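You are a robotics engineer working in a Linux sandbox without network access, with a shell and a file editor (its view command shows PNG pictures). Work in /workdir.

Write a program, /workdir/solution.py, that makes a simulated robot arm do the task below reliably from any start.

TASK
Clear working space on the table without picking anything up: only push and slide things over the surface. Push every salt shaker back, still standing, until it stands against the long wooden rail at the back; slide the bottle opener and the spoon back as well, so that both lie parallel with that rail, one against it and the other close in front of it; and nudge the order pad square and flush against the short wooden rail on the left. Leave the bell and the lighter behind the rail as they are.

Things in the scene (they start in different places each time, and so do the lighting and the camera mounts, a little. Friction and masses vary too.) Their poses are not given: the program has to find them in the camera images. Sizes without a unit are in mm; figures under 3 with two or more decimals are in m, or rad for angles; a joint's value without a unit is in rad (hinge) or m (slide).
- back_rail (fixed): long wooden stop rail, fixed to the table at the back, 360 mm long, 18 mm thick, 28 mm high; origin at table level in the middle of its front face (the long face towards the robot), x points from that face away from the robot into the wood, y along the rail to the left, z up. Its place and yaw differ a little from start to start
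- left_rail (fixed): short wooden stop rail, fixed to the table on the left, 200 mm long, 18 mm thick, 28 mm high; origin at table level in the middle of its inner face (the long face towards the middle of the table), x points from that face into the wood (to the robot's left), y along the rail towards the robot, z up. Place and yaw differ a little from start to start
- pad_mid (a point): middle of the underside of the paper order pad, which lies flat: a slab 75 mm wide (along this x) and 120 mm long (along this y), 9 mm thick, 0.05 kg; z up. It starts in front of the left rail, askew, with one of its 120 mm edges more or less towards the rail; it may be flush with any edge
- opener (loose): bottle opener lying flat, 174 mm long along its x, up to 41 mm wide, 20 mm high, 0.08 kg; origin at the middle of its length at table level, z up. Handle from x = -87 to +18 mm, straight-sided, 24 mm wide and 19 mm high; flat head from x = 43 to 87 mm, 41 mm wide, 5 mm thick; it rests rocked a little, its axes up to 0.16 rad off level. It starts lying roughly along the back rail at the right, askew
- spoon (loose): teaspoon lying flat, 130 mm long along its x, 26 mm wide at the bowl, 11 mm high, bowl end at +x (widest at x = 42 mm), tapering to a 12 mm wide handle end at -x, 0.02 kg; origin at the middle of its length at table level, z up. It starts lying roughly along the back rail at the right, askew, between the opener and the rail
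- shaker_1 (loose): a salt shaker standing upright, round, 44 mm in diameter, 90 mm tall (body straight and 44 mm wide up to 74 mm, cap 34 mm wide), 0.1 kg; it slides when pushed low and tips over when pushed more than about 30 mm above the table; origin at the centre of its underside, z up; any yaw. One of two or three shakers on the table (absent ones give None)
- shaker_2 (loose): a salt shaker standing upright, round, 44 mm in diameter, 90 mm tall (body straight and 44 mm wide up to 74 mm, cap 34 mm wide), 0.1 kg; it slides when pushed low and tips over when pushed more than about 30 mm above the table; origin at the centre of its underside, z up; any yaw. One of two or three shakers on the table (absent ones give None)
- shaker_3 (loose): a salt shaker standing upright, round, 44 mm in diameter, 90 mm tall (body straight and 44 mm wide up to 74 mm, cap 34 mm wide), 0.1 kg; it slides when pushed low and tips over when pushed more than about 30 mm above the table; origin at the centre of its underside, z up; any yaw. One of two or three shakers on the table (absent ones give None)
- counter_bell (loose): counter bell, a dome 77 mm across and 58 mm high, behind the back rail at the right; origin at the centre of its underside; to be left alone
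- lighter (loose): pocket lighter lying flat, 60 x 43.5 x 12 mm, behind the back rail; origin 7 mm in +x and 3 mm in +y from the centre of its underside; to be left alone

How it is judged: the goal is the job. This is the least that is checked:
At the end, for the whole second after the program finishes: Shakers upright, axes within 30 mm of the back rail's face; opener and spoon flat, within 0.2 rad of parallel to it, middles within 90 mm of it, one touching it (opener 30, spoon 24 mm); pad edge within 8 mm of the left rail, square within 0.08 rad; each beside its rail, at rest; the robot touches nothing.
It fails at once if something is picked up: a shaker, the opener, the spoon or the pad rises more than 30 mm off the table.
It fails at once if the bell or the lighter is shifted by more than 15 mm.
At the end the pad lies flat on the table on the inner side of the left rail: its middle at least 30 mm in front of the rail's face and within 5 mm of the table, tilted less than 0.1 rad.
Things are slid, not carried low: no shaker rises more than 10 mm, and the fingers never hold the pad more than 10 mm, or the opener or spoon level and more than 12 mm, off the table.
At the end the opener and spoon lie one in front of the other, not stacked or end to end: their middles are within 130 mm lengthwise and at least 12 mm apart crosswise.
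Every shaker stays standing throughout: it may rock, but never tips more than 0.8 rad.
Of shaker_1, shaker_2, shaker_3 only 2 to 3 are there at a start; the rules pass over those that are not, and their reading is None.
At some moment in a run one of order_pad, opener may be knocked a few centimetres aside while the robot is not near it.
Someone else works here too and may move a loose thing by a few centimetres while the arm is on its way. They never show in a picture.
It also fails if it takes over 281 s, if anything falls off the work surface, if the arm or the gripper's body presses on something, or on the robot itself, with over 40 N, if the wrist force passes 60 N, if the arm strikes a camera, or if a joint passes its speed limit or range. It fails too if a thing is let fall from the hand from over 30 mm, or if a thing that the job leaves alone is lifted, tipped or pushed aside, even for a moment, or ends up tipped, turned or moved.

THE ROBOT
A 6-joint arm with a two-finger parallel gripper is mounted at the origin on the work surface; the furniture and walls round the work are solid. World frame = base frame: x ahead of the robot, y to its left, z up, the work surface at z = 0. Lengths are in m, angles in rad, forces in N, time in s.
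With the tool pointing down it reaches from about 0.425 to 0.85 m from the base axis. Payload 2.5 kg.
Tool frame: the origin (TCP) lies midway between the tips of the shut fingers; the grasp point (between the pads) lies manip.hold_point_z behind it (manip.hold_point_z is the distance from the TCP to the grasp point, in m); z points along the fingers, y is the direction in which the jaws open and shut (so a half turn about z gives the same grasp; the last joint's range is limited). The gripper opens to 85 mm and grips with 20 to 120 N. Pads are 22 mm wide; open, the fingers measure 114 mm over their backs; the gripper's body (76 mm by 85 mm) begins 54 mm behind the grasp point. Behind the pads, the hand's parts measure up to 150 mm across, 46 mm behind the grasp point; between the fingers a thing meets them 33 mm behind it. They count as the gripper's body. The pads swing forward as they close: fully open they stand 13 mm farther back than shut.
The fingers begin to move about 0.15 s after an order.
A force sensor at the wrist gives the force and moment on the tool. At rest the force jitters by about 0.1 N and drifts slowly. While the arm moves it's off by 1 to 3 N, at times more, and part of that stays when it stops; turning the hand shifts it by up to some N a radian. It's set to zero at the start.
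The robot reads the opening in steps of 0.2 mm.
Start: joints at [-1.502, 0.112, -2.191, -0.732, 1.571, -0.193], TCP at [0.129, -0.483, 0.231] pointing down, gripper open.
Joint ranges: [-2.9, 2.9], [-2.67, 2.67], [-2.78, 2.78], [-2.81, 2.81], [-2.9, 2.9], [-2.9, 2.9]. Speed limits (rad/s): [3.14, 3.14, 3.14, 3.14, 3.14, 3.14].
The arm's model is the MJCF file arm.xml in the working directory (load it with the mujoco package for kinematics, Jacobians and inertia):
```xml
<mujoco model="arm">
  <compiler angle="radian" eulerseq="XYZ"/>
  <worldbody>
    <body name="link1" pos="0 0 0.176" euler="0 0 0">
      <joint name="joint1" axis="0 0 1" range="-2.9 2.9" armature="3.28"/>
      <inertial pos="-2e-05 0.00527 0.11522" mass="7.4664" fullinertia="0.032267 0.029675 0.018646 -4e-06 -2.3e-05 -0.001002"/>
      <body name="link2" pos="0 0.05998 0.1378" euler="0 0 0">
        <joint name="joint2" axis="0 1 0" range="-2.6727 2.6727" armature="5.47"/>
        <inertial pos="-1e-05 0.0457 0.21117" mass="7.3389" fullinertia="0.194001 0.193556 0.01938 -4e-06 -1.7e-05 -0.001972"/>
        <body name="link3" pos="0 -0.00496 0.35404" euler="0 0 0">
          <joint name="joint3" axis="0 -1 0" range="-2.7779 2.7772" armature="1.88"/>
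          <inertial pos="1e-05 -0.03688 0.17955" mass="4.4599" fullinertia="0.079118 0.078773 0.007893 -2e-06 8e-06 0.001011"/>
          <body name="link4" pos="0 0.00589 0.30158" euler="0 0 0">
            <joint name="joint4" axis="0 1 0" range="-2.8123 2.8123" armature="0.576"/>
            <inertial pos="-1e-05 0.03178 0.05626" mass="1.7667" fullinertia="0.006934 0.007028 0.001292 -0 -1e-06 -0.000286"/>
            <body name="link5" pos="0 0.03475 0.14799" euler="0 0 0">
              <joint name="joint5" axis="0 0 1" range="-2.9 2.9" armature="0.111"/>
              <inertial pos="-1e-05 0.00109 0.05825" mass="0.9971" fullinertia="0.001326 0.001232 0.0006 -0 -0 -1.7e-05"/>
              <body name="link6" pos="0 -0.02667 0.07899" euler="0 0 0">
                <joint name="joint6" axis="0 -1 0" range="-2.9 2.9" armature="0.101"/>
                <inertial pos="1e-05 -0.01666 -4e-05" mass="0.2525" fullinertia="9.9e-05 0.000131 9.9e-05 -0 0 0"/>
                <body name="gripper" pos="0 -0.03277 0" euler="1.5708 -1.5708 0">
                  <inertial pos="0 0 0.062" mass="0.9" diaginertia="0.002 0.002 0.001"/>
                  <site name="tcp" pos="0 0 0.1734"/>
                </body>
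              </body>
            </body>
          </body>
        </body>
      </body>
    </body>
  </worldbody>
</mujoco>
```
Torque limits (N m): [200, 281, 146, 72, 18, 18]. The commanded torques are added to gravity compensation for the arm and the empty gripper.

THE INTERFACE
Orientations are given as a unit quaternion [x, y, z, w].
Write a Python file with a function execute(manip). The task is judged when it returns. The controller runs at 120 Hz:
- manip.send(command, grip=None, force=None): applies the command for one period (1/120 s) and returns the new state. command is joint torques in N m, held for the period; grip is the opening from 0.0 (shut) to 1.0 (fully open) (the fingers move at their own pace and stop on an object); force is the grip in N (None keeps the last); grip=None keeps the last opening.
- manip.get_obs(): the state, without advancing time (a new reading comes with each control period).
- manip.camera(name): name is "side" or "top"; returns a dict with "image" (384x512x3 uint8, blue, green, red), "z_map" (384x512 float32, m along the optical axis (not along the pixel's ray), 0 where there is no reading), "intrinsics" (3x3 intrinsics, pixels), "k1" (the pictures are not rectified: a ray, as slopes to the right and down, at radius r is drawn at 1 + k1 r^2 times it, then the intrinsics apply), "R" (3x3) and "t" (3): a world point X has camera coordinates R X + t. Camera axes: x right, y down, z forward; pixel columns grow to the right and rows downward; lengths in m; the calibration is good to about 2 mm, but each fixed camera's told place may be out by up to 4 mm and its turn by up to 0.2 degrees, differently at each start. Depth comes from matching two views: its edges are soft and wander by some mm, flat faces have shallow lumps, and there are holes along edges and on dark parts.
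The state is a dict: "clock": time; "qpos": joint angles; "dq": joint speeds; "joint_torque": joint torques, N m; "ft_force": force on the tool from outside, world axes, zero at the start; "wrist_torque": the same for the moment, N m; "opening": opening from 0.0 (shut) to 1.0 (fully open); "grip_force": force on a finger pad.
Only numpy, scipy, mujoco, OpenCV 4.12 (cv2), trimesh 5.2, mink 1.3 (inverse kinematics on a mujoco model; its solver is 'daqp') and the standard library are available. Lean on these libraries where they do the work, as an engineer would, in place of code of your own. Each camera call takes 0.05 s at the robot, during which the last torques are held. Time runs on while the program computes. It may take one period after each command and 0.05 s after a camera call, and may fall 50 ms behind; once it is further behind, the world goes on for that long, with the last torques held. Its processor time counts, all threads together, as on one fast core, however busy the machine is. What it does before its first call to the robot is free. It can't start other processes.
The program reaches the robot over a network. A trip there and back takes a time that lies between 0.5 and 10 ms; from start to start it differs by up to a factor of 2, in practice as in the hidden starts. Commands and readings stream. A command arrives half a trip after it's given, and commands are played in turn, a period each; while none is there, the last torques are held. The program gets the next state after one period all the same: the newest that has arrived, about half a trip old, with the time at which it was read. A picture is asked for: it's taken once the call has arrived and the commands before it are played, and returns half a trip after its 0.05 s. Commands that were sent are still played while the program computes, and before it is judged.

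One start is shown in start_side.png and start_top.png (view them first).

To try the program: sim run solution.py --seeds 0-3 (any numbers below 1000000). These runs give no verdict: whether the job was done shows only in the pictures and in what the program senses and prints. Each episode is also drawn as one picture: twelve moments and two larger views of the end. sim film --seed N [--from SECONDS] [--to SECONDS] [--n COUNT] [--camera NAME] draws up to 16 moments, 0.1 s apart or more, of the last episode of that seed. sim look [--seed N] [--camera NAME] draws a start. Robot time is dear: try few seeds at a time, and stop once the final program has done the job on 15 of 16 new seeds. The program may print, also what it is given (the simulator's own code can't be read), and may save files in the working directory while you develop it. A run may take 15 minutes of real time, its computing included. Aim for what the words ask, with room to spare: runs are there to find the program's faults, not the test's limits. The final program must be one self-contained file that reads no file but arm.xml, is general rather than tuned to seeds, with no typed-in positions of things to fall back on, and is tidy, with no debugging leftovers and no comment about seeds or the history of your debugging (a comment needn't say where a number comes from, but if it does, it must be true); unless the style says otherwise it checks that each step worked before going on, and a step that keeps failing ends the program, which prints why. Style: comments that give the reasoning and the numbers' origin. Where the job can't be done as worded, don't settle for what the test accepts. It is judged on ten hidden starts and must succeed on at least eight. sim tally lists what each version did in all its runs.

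View /workdir/start_side.png

View /workdir/start_top.png

```bash
cd /workdir; ls -la; sim --help; cat arm.xml | head -5; nproc; python -V
```

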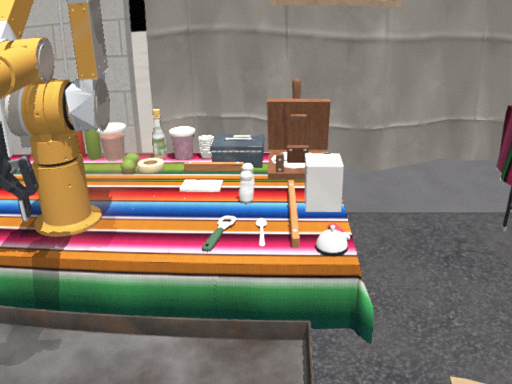

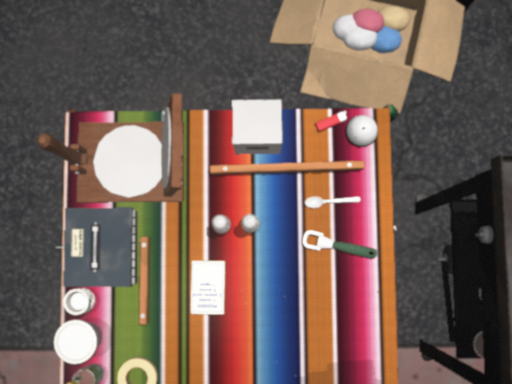

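```text
total 568
drwxr-xr-x  3 agent agent   4096 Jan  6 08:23 .
drwxr-xr-x 23 root  root    4096 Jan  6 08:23 ..
-rw-r--r--  1 agent agent   2103 Jan  1  1970 arm.xml
drwxr-xr-x  2 agent agent   4096 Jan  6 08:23 pics
-rw-r--r--  1 agent agent 314241 Jan  1  1970 start_side.png
-rw-r--r--  1 agent agent 247941 Jan  1  1970 start_top.png
usage: sim [-h] {run,look,film,tally} ...

positional arguments:
  {run,look,film,tally}

options:
  -h, --help            show this help message and exit
<mujoco model="arm">
  <compiler angle="radian" eulerseq="XYZ"/>
  <worldbody>
    <body name="link1" pos="0 0 0.176" euler="0 0 0">
      <joint name="joint1" axis="0 0 1" range="-2.9 2.9" armature="3.28"/>
4
Python 3.13.15
```

```bash
cd /workdir; sim run --help; sim look --help; sim film --help; mkdir -p data; cat > grab.py <<'E'
import numpy as np, pickle, os, time
def execute(manip):
    print([a for a in dir(manip) if not a.startswith('_')], manip.hold_point_z)
    print(manip.get_obs())
    d={n:[manip.camera(n) for _ in range(3)] for n in ('top','side')}
    i=len(os.listdir('data'))
    pickle.dump(d,open('data/g%d_%d.pkl'%(i,os.getpid()),'wb'))
    for n in d: print({k:v for k,v in d[n][0].items() if k not in('image','z_map')})
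E
sim run grab.py --seeds 0-5; ls data pics
```

```text
usage: sim run [-h] [--seeds SEEDS] [--film] program

positional arguments:
  program

options:
  -h, --help     show this help message and exit
  --seeds SEEDS
  --film
usage: sim look [-h] [--seed SEED] [--camera CAMERA]

options:
  -h, --help       show this help message and exit
  --seed SEED
  --camera CAMERA
usage: sim film [-h] [--seed SEED] [--from START] [--to STOP] [--n N]
                [--camera CAMERA]

options:
  -h, --help       show this help message and exit
  --seed SEED
  --from START
  --to STOP
  --n N
  --camera CAMERA
seed 0: ran (1.6 s)
  peaks (forces smoothed over 0.04 s; joint_speed as a share of its limit): {'wrist_N': 1.3, 'joint_speed': 0.03}
  printed:
    ['Unreachable', 'camera', 'get_obs', 'hold_point_z', 'send'] 0.0187
    {'clock': 0.0, 'qpos': array([-1.50151131,  0.11630814, -2.19832914, -0.72690276,  1.57080156,
           -0.19254081]), 'dq': array([ 1.12955051e-03, -6.53056357e-04, -2.28093228e-03, -9.46600366e-04,
           -1.88066009e-03, -7.32997801e-05]), 'joint_torque': array([ 1.89115038e-02, -2.52412218e+01,  2.02651492e+01, -6.11996641e+00,
           -4.18117149e-03,  8.95623688e-03]), 'ft_force': array([0., 0., 0.]), 'wrist_torque': array([-4.72677921e-05, -6.65072936e-04,  4.02309536e-04]), 'grip_force': 0.0, 'opening': 0.9997189695550351}
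    {'intrinsics': array([[588.73318017,   0.        , 257.69382161],
           [  0.        , 588.73318017, 198.61678857],
           [  0.        ,   0.        ,   1.        ]]), 'k1': -0.04129674150466595, 'R': array([[ 0.00410113, -0.99998999,  0.00178693],
           [-0.99689648, -0.00422891, -0.07861   ],
           [ 0.07861677, -0.00145899, -0.99690384]]), 't': array([0.1415626 , 0.52769064, 1.30938209])}
    {'intrinsics': array([[477.3527805 ,   0.        , 259.14557686],
           [  0.        , 477.3527805 , 189.46459945],
           [  0.        ,   0.        ,   1.        ]]), 'k1': -0.19921424753926523, 'R': array([[ 0.99836389,  0.05377658, -0.01943235],
           [ 0.00381834, -0.40178792, -0.91572479],
           [-0.05705223,  0.91415236, -0.40133589]]), 't': array([-0.51304252,  0.0822414 ,  1.2431647 ])}
seed 1: ran (1.61 s)
  peaks (forces smoothed over 0.04 s; joint_speed as a share of its limit): {'wrist_N': 1.29, 'joint_speed': 0.03}
  printed:
    ['Unreachable', 'camera', 'get_obs', 'hold_point_z', 'send'] 0.0187
    {'clock': 0.0, 'qpos': array([-1.50149236,  0.1163255 , -2.19835556, -0.72692162,  1.57080691,
           -0.1924907 ]), 'dq': array([-0.00042387,  0.00044199, -0.00194962, -0.00010517,  0.00244202,
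            0.00188676]), 'joint_torque': array([ 2.37834835e-02, -2.52706826e+01,  2.02762687e+01, -6.11662994e+00,
            2.06453528e-02,  2.08912547e-02]), 'ft_force': array([0., 0., 0.]), 'wrist_torque': array([0.00770857, 0.00513875, 0.00290468]), 'grip_force': 0.0, 'opening': 0.9997189695550351}
    {'intrinsics': array([[588.73318017,   0.        , 257.69382161],
           [  0.        , 588.73318017, 198.61678857],
           [  0.        ,   0.        ,   1.        ]]), 'k1': -0.04129674150466595, 'R': array([[-0.01936811, -0.99978913,  0.00682382],
           [-0.99835987,  0.01897176, -0.05401523],
           [ 0.05387438, -0.0078588 , -0.9985168 ]]), 't': array([0.13328759, 0.49411712, 1.31983834])}
    {'intrinsics': array([[477.3527805 ,   0.        , 259.14557686],
           [  0.        , 477.3527805 , 189.46459945],
           [  0.        ,   0.        ,   1.        ]]), 'k1': -0.19921424753926523, 'R': array([[ 0.99730665,  0.07270392, -0.00967351],
           [ 0.02259013, -0.42996619, -0.90256233],
           [-0.0697791 ,  0.89991289, -0.43045053]]), 't': array([-0.51520595,  0.05612388,  1.25811958])}
seed 2: ran (1.61 s)
  peaks (forces smoothed over 0.04 s; joint_speed as a share of its limit): {'wrist_N': 1.29, 'joint_speed': 0.03}
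  printed:
    ['Unreachable', 'camera', 'get_obs', 'hold_point_z', 'send'] 0.0187
    {'clock': 0.0, 'qpos': array([-1.50146686,  0.11632615, -2.19834338, -0.72690452,  1.5707863 ,
           -0.1924755 ]), 'dq': array([-0.000704  , -0.00096053,  0.00139714,  0.00079881,  0.00135355,
           -0.00172507]), 'joint_torque': array([ 1.89922132e-02, -2.52904865e+01,  2.02642712e+01, -6.12041429e+00,
           -2.14258079e-03, -1.62139567e-02]), 'ft_force': array([0., 0., 0.]), 'wrist_torque': array([-0.00011834,  0.00111989,  0.0008445 ]), 'grip_force': 0.0, 'opening': 0.9997189695550351}
    {'intrinsics': array([[588.73318017,   0.        , 257.69382161],
           [  0.        , 588.73318017, 198.61678857],
           [  0.        ,   0.        ,   1.        ]]), 'k1': -0.04129674150466595, 'R': array([[-0.02907553, -0.99956679, -0.0045657 ],
           [-0.99676884,  0.02933569, -0.07477499],
           [ 0.07487654,  0.00237683, -0.99718998]]), 't': array([0.14579115, 0.50669687, 1.33549441])}
    {'intrinsics': array([[477.3527805 ,   0.        , 259.14557686],
           [  0.        , 477.3527805 , 189.46459945],
           [  0.        ,   0.        ,   1.        ]]), 'k1': -0.19921424753926523, 'R': array([[ 0.99811198,  0.05937542, -0.01571749],
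           [ 0.00932657, -0.39944685, -0.91670891],
           [-0.06070828,  0.91483156, -0.39924645]]), 't': array([-0.53063667,  0.09768749,  1.25424363])}
seed 3: ran (1.6 s)
  peaks (forces smoothed over 0.04 s; joint_speed as a share of its limit): {'wrist_N': 1.3, 'joint_speed': 0.03}
  printed:
    ['Unreachable', 'camera', 'get_obs', 'hold_point_z', 'send'] 0.0187
    {'clock': 0.0, 'qpos': array([-1.50148524,  0.11632274, -2.1983623 , -0.72690668,  1.57083241,
           -0.19250068]), 'dq': array([-0.00107394,  0.00116838,  0.00021448,  0.00124598, -0.00045137,
           -0.00119754]), 'joint_torque': array([ 1.88354134e-04, -2.53237590e+01,  2.02592098e+01, -6.09520889e+00,
            8.45920230e-03, -3.25229917e-03]), 'ft_force': array([0., 0., 0.]), 'wrist_torque': array([-0.00606853,  0.0009505 ,  0.00462619]), 'grip_force': 0.0, 'opening': 0.9997189695550351}
    {'intrinsics': array([[588.73318017,   0.        , 257.69382161],
           [  0.        , 588.73318017, 198.61678857],
           [  0.        ,   0.        ,   1.        ]]), 'k1': -0.04129674150466595, 'R': array([[-0.01258222, -0.99991099, -0.00443857],
           [-0.99801595,  0.01283199, -0.06164004],
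           [ 0.06169151,  0.0036542 , -0.99808858]]), 't': array([0.13853371, 0.50648796, 1.33635387])}
    {'intrinsics': array([[477.3527805 ,   0.        , 259.14557686],
           [  0.        , 477.3527805 , 189.46459945],
           [  0.        ,   0.        ,   1.        ]]), 'k1': -0.19921424753926523, 'R': array([[ 0.99782292,  0.06089693,  0.02531757],
           [ 0.04828436, -0.41307565, -0.90941582],
           [-0.04492255,  0.90865839, -0.41511672]]), 't': array([-0.53006287,  0.05157779,  1.24780493])}
seed 4: ran (1.6 s)
  peaks (forces smoothed over 0.04 s; joint_speed as a share of its limit): {'wrist_N': 1.3, 'joint_speed': 0.03}
  printed:
    ['Unreachable', 'camera', 'get_obs', 'hold_point_z', 'send'] 0.0187
    {'clock': 0.0, 'qpos': array([-1.5014879 ,  0.1163263 , -2.19834873, -0.72689148,  1.57081086,
           -0.19250197]), 'dq': array([-0.00023928,  0.00057794, -0.00067031, -0.00101439, -0.00104441,
            0.00046105]), 'joint_torque': array([ 1.50741069e-02, -2.53079182e+01,  2.02591091e+01, -6.11150486e+00,
           -2.22348102e-02, -1.23247187e-02]), 'ft_force': array([0., 0., 0.]), 'wrist_torque': array([ 0.00107651, -0.00201343,  0.00942188]), 'grip_force': 0.0, 'opening': 0.9997189695550351}
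    {'intrinsics': array([[588.73318017,   0.        , 257.69382161],
           [  0.        , 588.73318017, 198.61678857],
           [  0.        ,   0.        ,   1.        ]]), 'k1': -0.04129674150466595, 'R': array([[-0.03158728, -0.99948134,  0.00626904],
           [-0.99624254,  0.03097764, -0.08087757],
           [ 0.08064142, -0.00880019, -0.99670433]]), 't': array([0.13775214, 0.52931506, 1.30348265])}
    {'intrinsics': array([[477.3527805 ,   0.        , 259.14557686],
           [  0.        , 477.3527805 , 189.46459945],
           [  0.        ,   0.        ,   1.        ]]), 'k1': -0.19921424753926523, 'R': array([[ 0.99761379,  0.06557681,  0.02159635],
           [ 0.0467591 , -0.41159799, -0.9101652 ],
           [-0.05079672,  0.90900318, -0.41368214]]), 't': array([-0.5306582 ,  0.06752039,  1.24448442])}
seed 5: ran (1.6 s)
  peaks (forces smoothed over 0.04 s; joint_speed as a share of its limit): {'wrist_N': 1.3, 'joint_speed': 0.03}
  printed:
    ['Unreachable', 'camera', 'get_obs', 'hold_point_z', 'send'] 0.0187
    {'clock': 0.0, 'qpos': array([-1.50148381,  0.11630621, -2.19835365, -0.72693557,  1.57081446,
           -0.19252578]), 'dq': array([ 0.00061664,  0.00241677, -0.00112653, -0.00201664,  0.00068474,
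           -0.00010862]), 'joint_torque': array([ 1.72963848e-02, -2.53490950e+01,  2.02366062e+01, -6.10114978e+00,
           -2.82647504e-02,  1.04291888e-02]), 'ft_force': array([0., 0., 0.]), 'wrist_torque': array([-0.00906753, -0.00318915, -0.00077359]), 'grip_force': 0.0, 'opening': 0.9997189695550351}
    {'intrinsics': array([[588.73318017,   0.        , 257.69382161],
           [  0.        , 588.73318017, 198.61678857],
           [  0.        ,   0.        ,   1.        ]]), 'k1': -0.04129674150466595, 'R': array([[-0.01850501, -0.99982634,  0.00220474],
           [-0.99610389,  0.01824586, -0.08627932],
           [ 0.08622411, -0.00379275, -0.99626855]]), 't': array([0.13766524, 0.5146119 , 1.33142481])}
    {'intrinsics': array([[477.3527805 ,   0.        , 259.14557686],
           [  0.        , 477.3527805 , 189.46459945],
           [  0.        ,   0.        ,   1.        ]]), 'k1': -0.19921424753926523, 'R': array([[ 0.99681287,  0.07761183, -0.01845292],
           [ 0.01425416, -0.4008676 , -0.9160251 ],
           [-0.07849156,  0.91284258, -0.40069627]]), 't': array([-0.51602232,  0.08205691,  1.26369051])}
6 run
data:
g0_898.pkl
g1_897.pkl
g2_896.pkl
g3_900.pkl
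g4_931.pkl
g5_934.pkl

pics:
```

```bash
cd /workdir; cat > viz.py <<'E'
import numpy as np, cv2, pickle, glob
def cloud(c):
    K=c['intrinsics'];v,u=np.mgrid[:384,:512]
    d=np.stack([(u-K[0,2])/K[0,0],(v-K[1,2])/K[1,1]],-1);r=d.copy()
    for _ in range(10): r=d/(1+c['k1']*(r**2).sum(-1,keepdims=True))
    P=np.concatenate([r,np.ones((384,512,1))],-1)*c['z_map'][...,None]
    return (P-c['t'])@c['R']
if __name__=='__main__':
  rows=[]
  for f in sorted(glob.glob('data/g*.pkl')):
    d=pickle.load(open(f,'rb'));c=d['top'][0];P=cloud(c)
    h=cv2.applyColorMap(np.clip((P[...,2]+.01)/.05*255,0,255).astype(np.uint8),cv2.COLORMAP_TURBO);h[c['z_map']==0]=0
    s=np.s_[80:360,110:420]
    rows.append(cv2.resize(np.hstack([c['image'][s],h[s]]),None,fx=3,fy=3,interpolation=cv2.INTER_NEAREST))
  for i in range(3): cv2.imwrite('v%d.png'%i,np.vstack(rows[2*i:2*i+2]))
  c=d['side'][0];P=cloud(c)
  h=cv2.applyColorMap(np.clip((P[...,2]+.01)/.05*255,0,255).astype(np.uint8),cv2.COLORMAP_TURBO);h[c['z_map']==0]=0
  s=np.s_[120:280,130:380]
  cv2.imwrite('vs.png',cv2.resize(np.vstack([c['image'][s],h[s]]),None,fx=4,fy=4,interpolation=cv2.INTER_NEAREST))
E
python viz.py
```

View /workdir/v0.png

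View /workdir/v1.png

View /workdir/v2.png

View /workdir/vs.png

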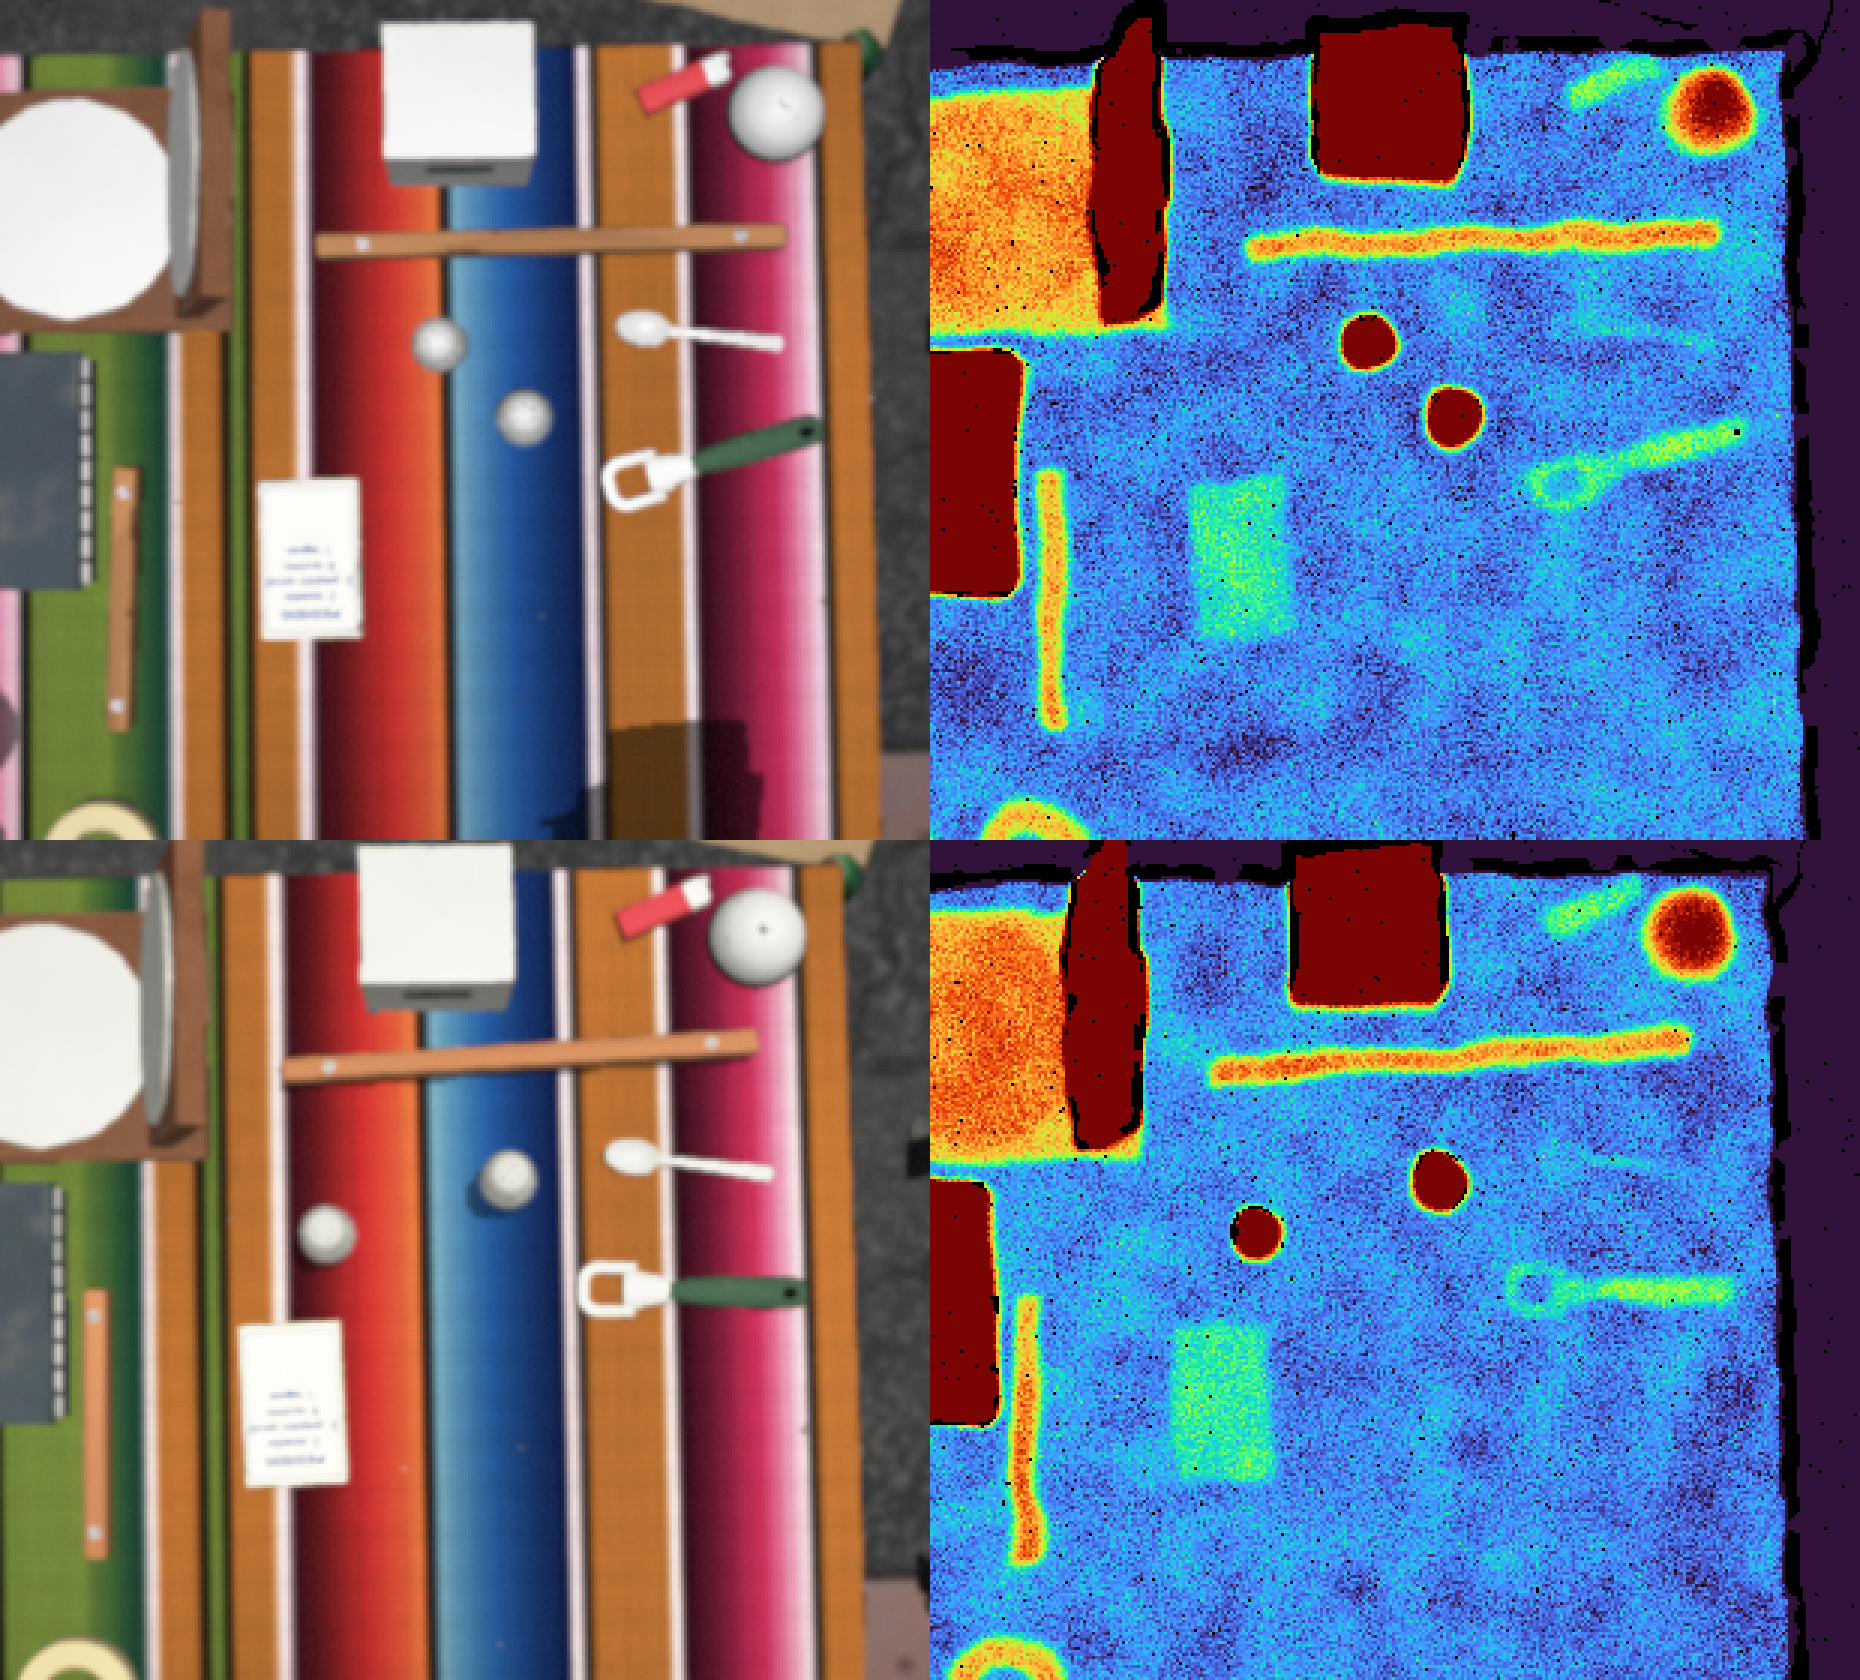

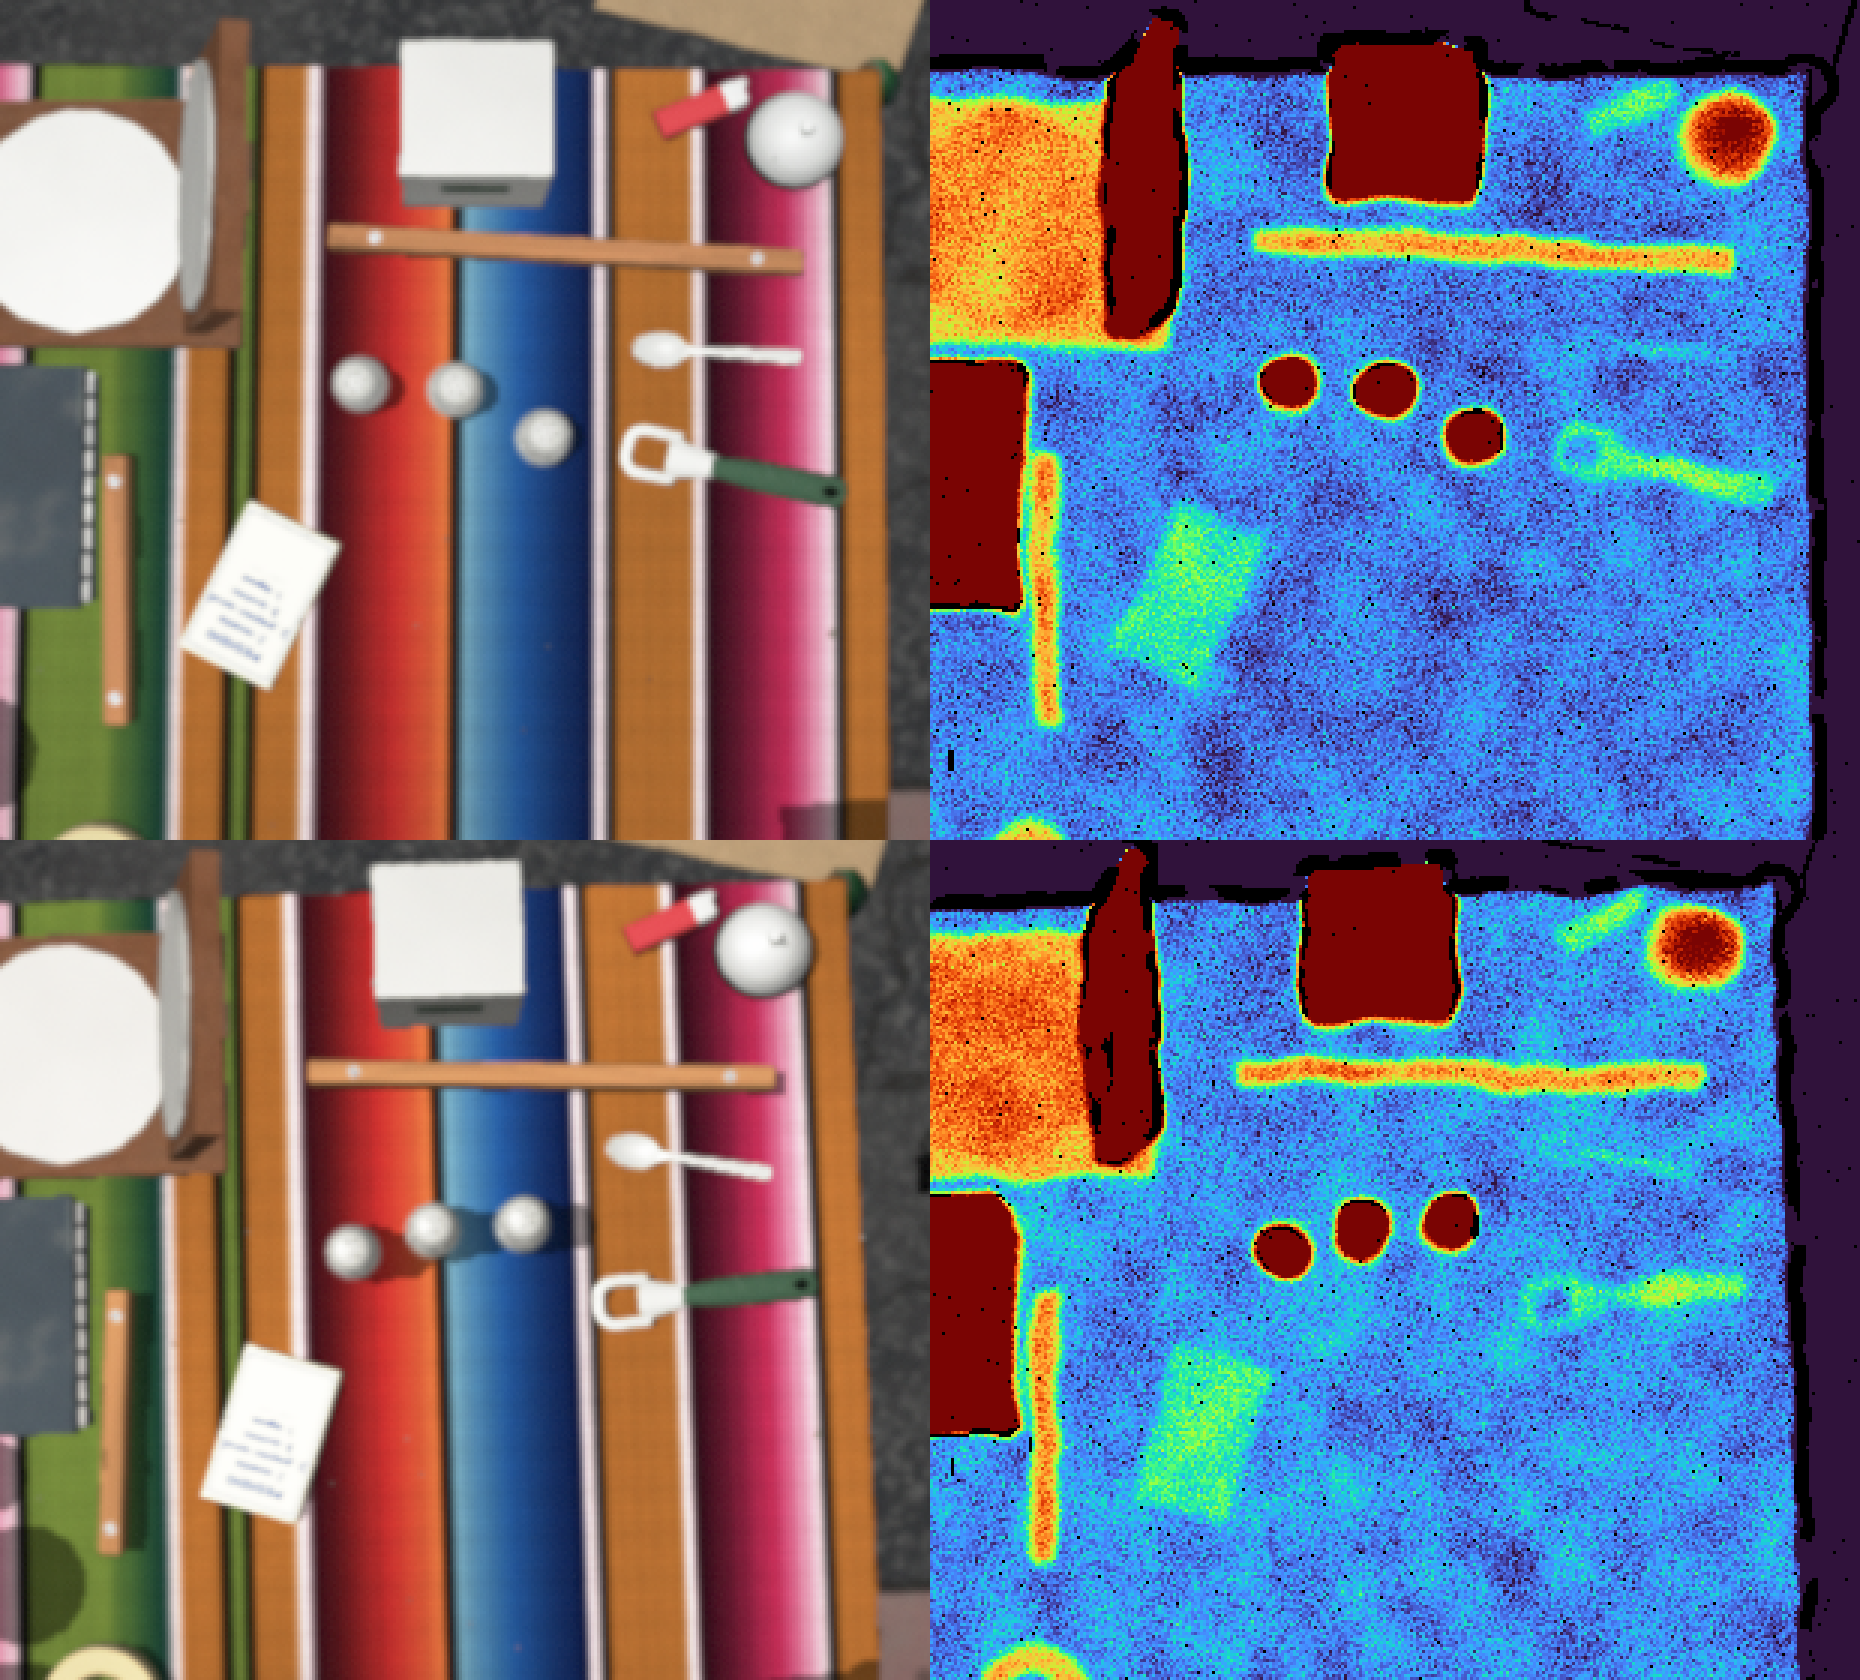

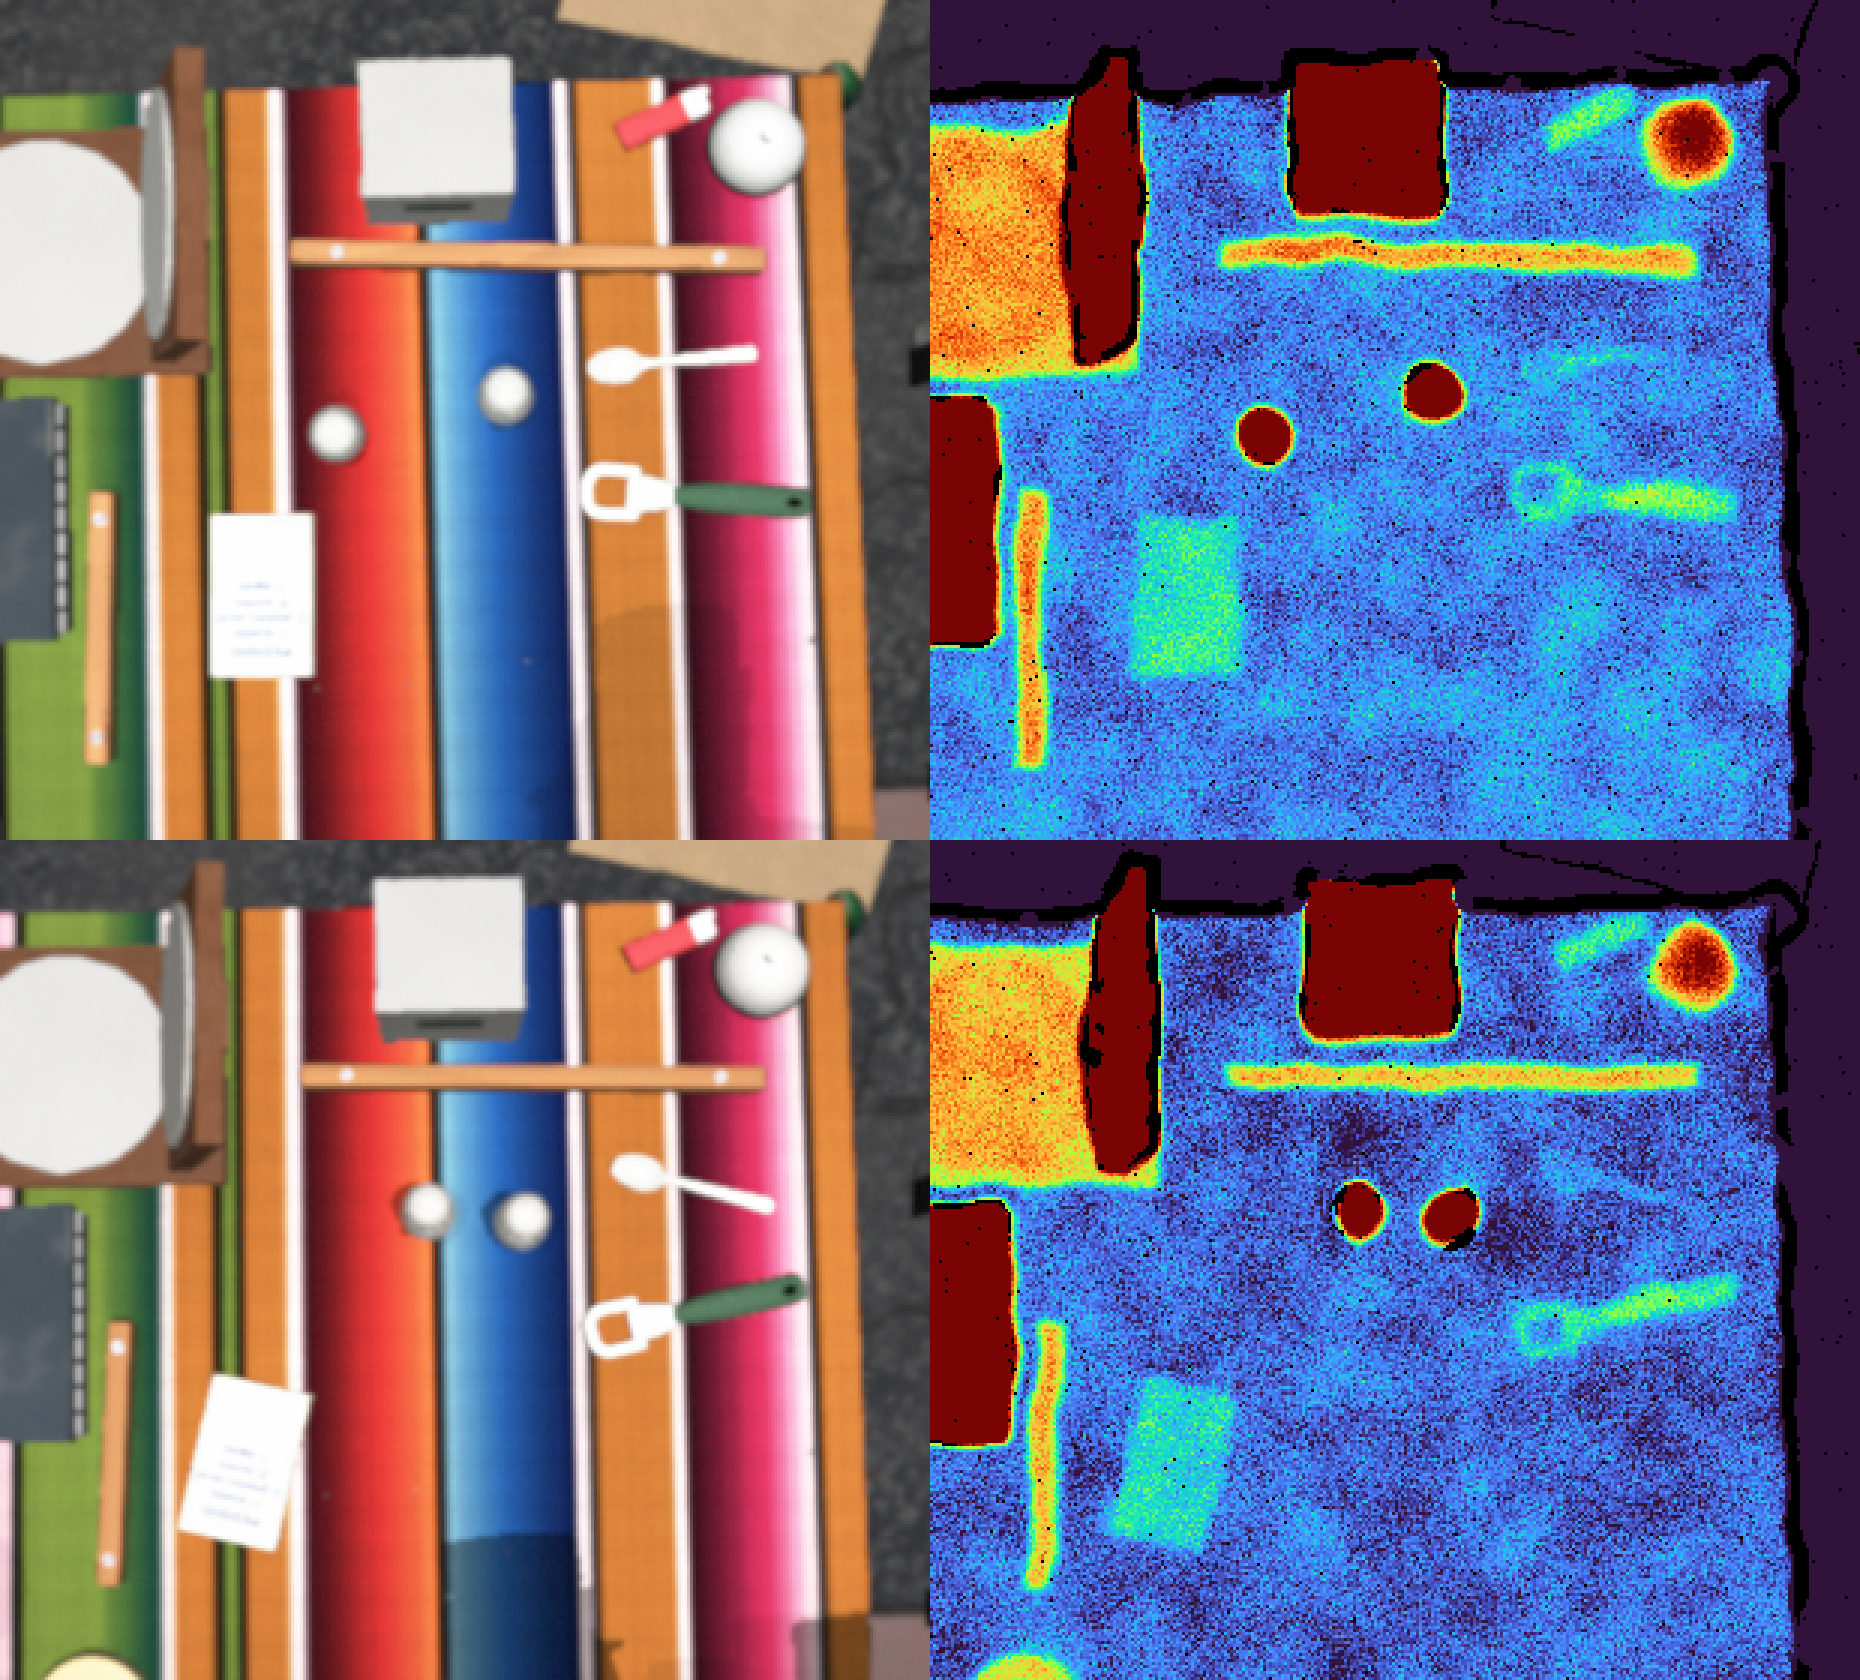

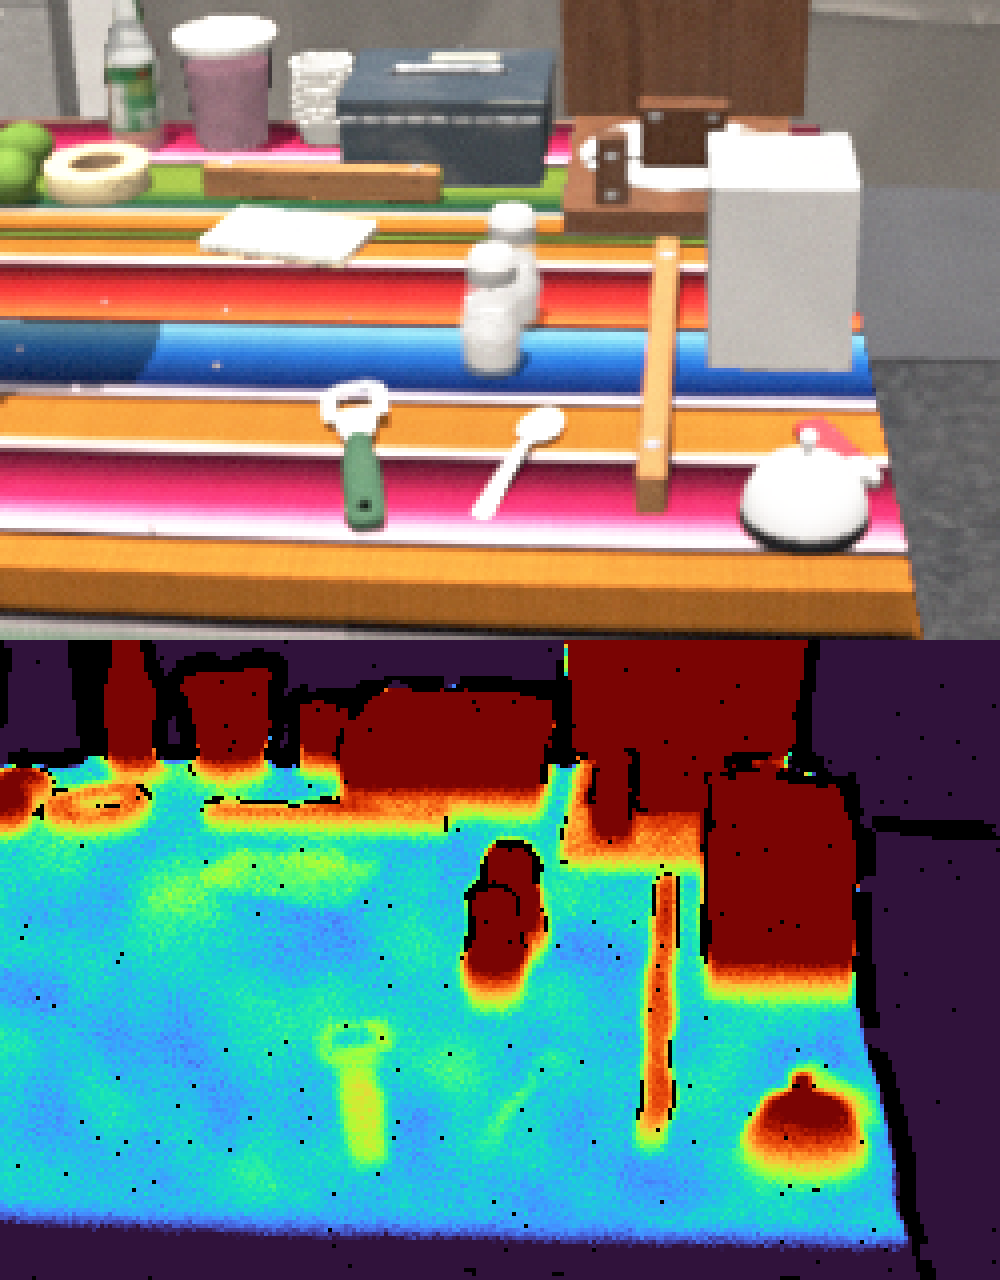

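```bash
cd /workdir; cat > viz2.py <<'E'
from viz import *
def ortho(c,z,x0=.85,y0=.45,res=.001,n=(600,700),img=None):
    i,j=np.mgrid[:n[0],:n[1]];X=np.stack([x0-i*res,y0-j*res,0*i+z],-1)@c['R'].T+c['t']
    r=X[...,:2]/X[...,2:];r=r*(1+c['k1']*(r**2).sum(-1,keepdims=True));K=c['intrinsics']
    return cv2.remap(c['image'] if img is None else img,(r[...,0]*K[0,0]+K[0,2]).astype('f4'),(r[...,1]*K[1,1]+K[1,2]).astype('f4'),cv2.INTER_CUBIC)
if __name__=='__main__':
  fs=sorted(glob.glob('data/g*.pkl'))
  d=pickle.load(open(fs[2],'rb'));c=d['top'][0]
  o=ortho(c,0.01,res=.0005,n=(1200,1400))
  for k in range(0,1400,100):
    cv2.line(o,(k,0),(k,15),(0,255,255));cv2.putText(o,'%.2f'%(.45-k*.0005),(k,30),0,.5,(0,255,255))
    cv2.line(o,(0,k),(15,k),(0,255,255));cv2.putText(o,'%.2f'%(.85-k*.0005),(15,k),0,.5,(0,255,255))
  cv2.imwrite('o.png',o)
  P=cloud(c)
  for nm,(u,v) in dict(box=(270,115),press=(188,140),cash=(120,240),sh=(230,208)).items(): print(nm,P[v,u])
  a,b=[d['top'][i]['z_map'] for i in (0,1)];s=np.s_[270:340,260:380]
  print(np.std(P[s][...,2][a[s]>0]),np.median(np.abs((a-b)[s])), cv2.blur((a-b)*(a>0)*(b>0),(9,9))[s].std())
  print(np.std(d['top'][0]['image'][s]*1.-d['top'][1]['image'][s]))
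  m=P[...,2]>.06
  n,l=cv2.connectedComponents((m&(c['z_map']>0)).astype('u1'))
  for k in range(1,n):
    p=P[l==k]
    if len(p)>50: print(len(p),np.percentile(p,2,0).round(3),np.percentile(p,98,0).round(3))
E
python viz2.py
```

View /workdir/o.png

```text
box [0.69404347 0.1188758  0.13234411]
press [0.6178824  0.27498394 0.25769805]
cash [0.43190885 0.44024001 0.07721148]
sh [0.50133962 0.20306561 0.08854718]
0.0030368504410019487 0.0026925802 0.0011401336
1.2090451281412478
2003 [0.539 0.272 0.09 ] [0.718 0.331 0.262]
2379 [0.644 0.074 0.072] [0.738 0.172 0.134]
612 [0.605 0.518 0.062] [0.658 0.543 0.277]
5552 [0.346 0.407 0.065] [0.512 0.552 0.081]
169 [0.492 0.191 0.061] [0.518 0.222 0.09 ]
205 [0.486 0.119 0.061] [0.514 0.154 0.089]
181 [0.453 0.055 0.062] [0.481 0.086 0.089]
78 [0.28  0.521 0.06 ] [0.326 0.555 0.07 ]
1466 [0.184 0.476 0.069] [0.264 0.557 0.106]
404 [0.134 0.482 0.063] [0.165 0.521 0.166]
```

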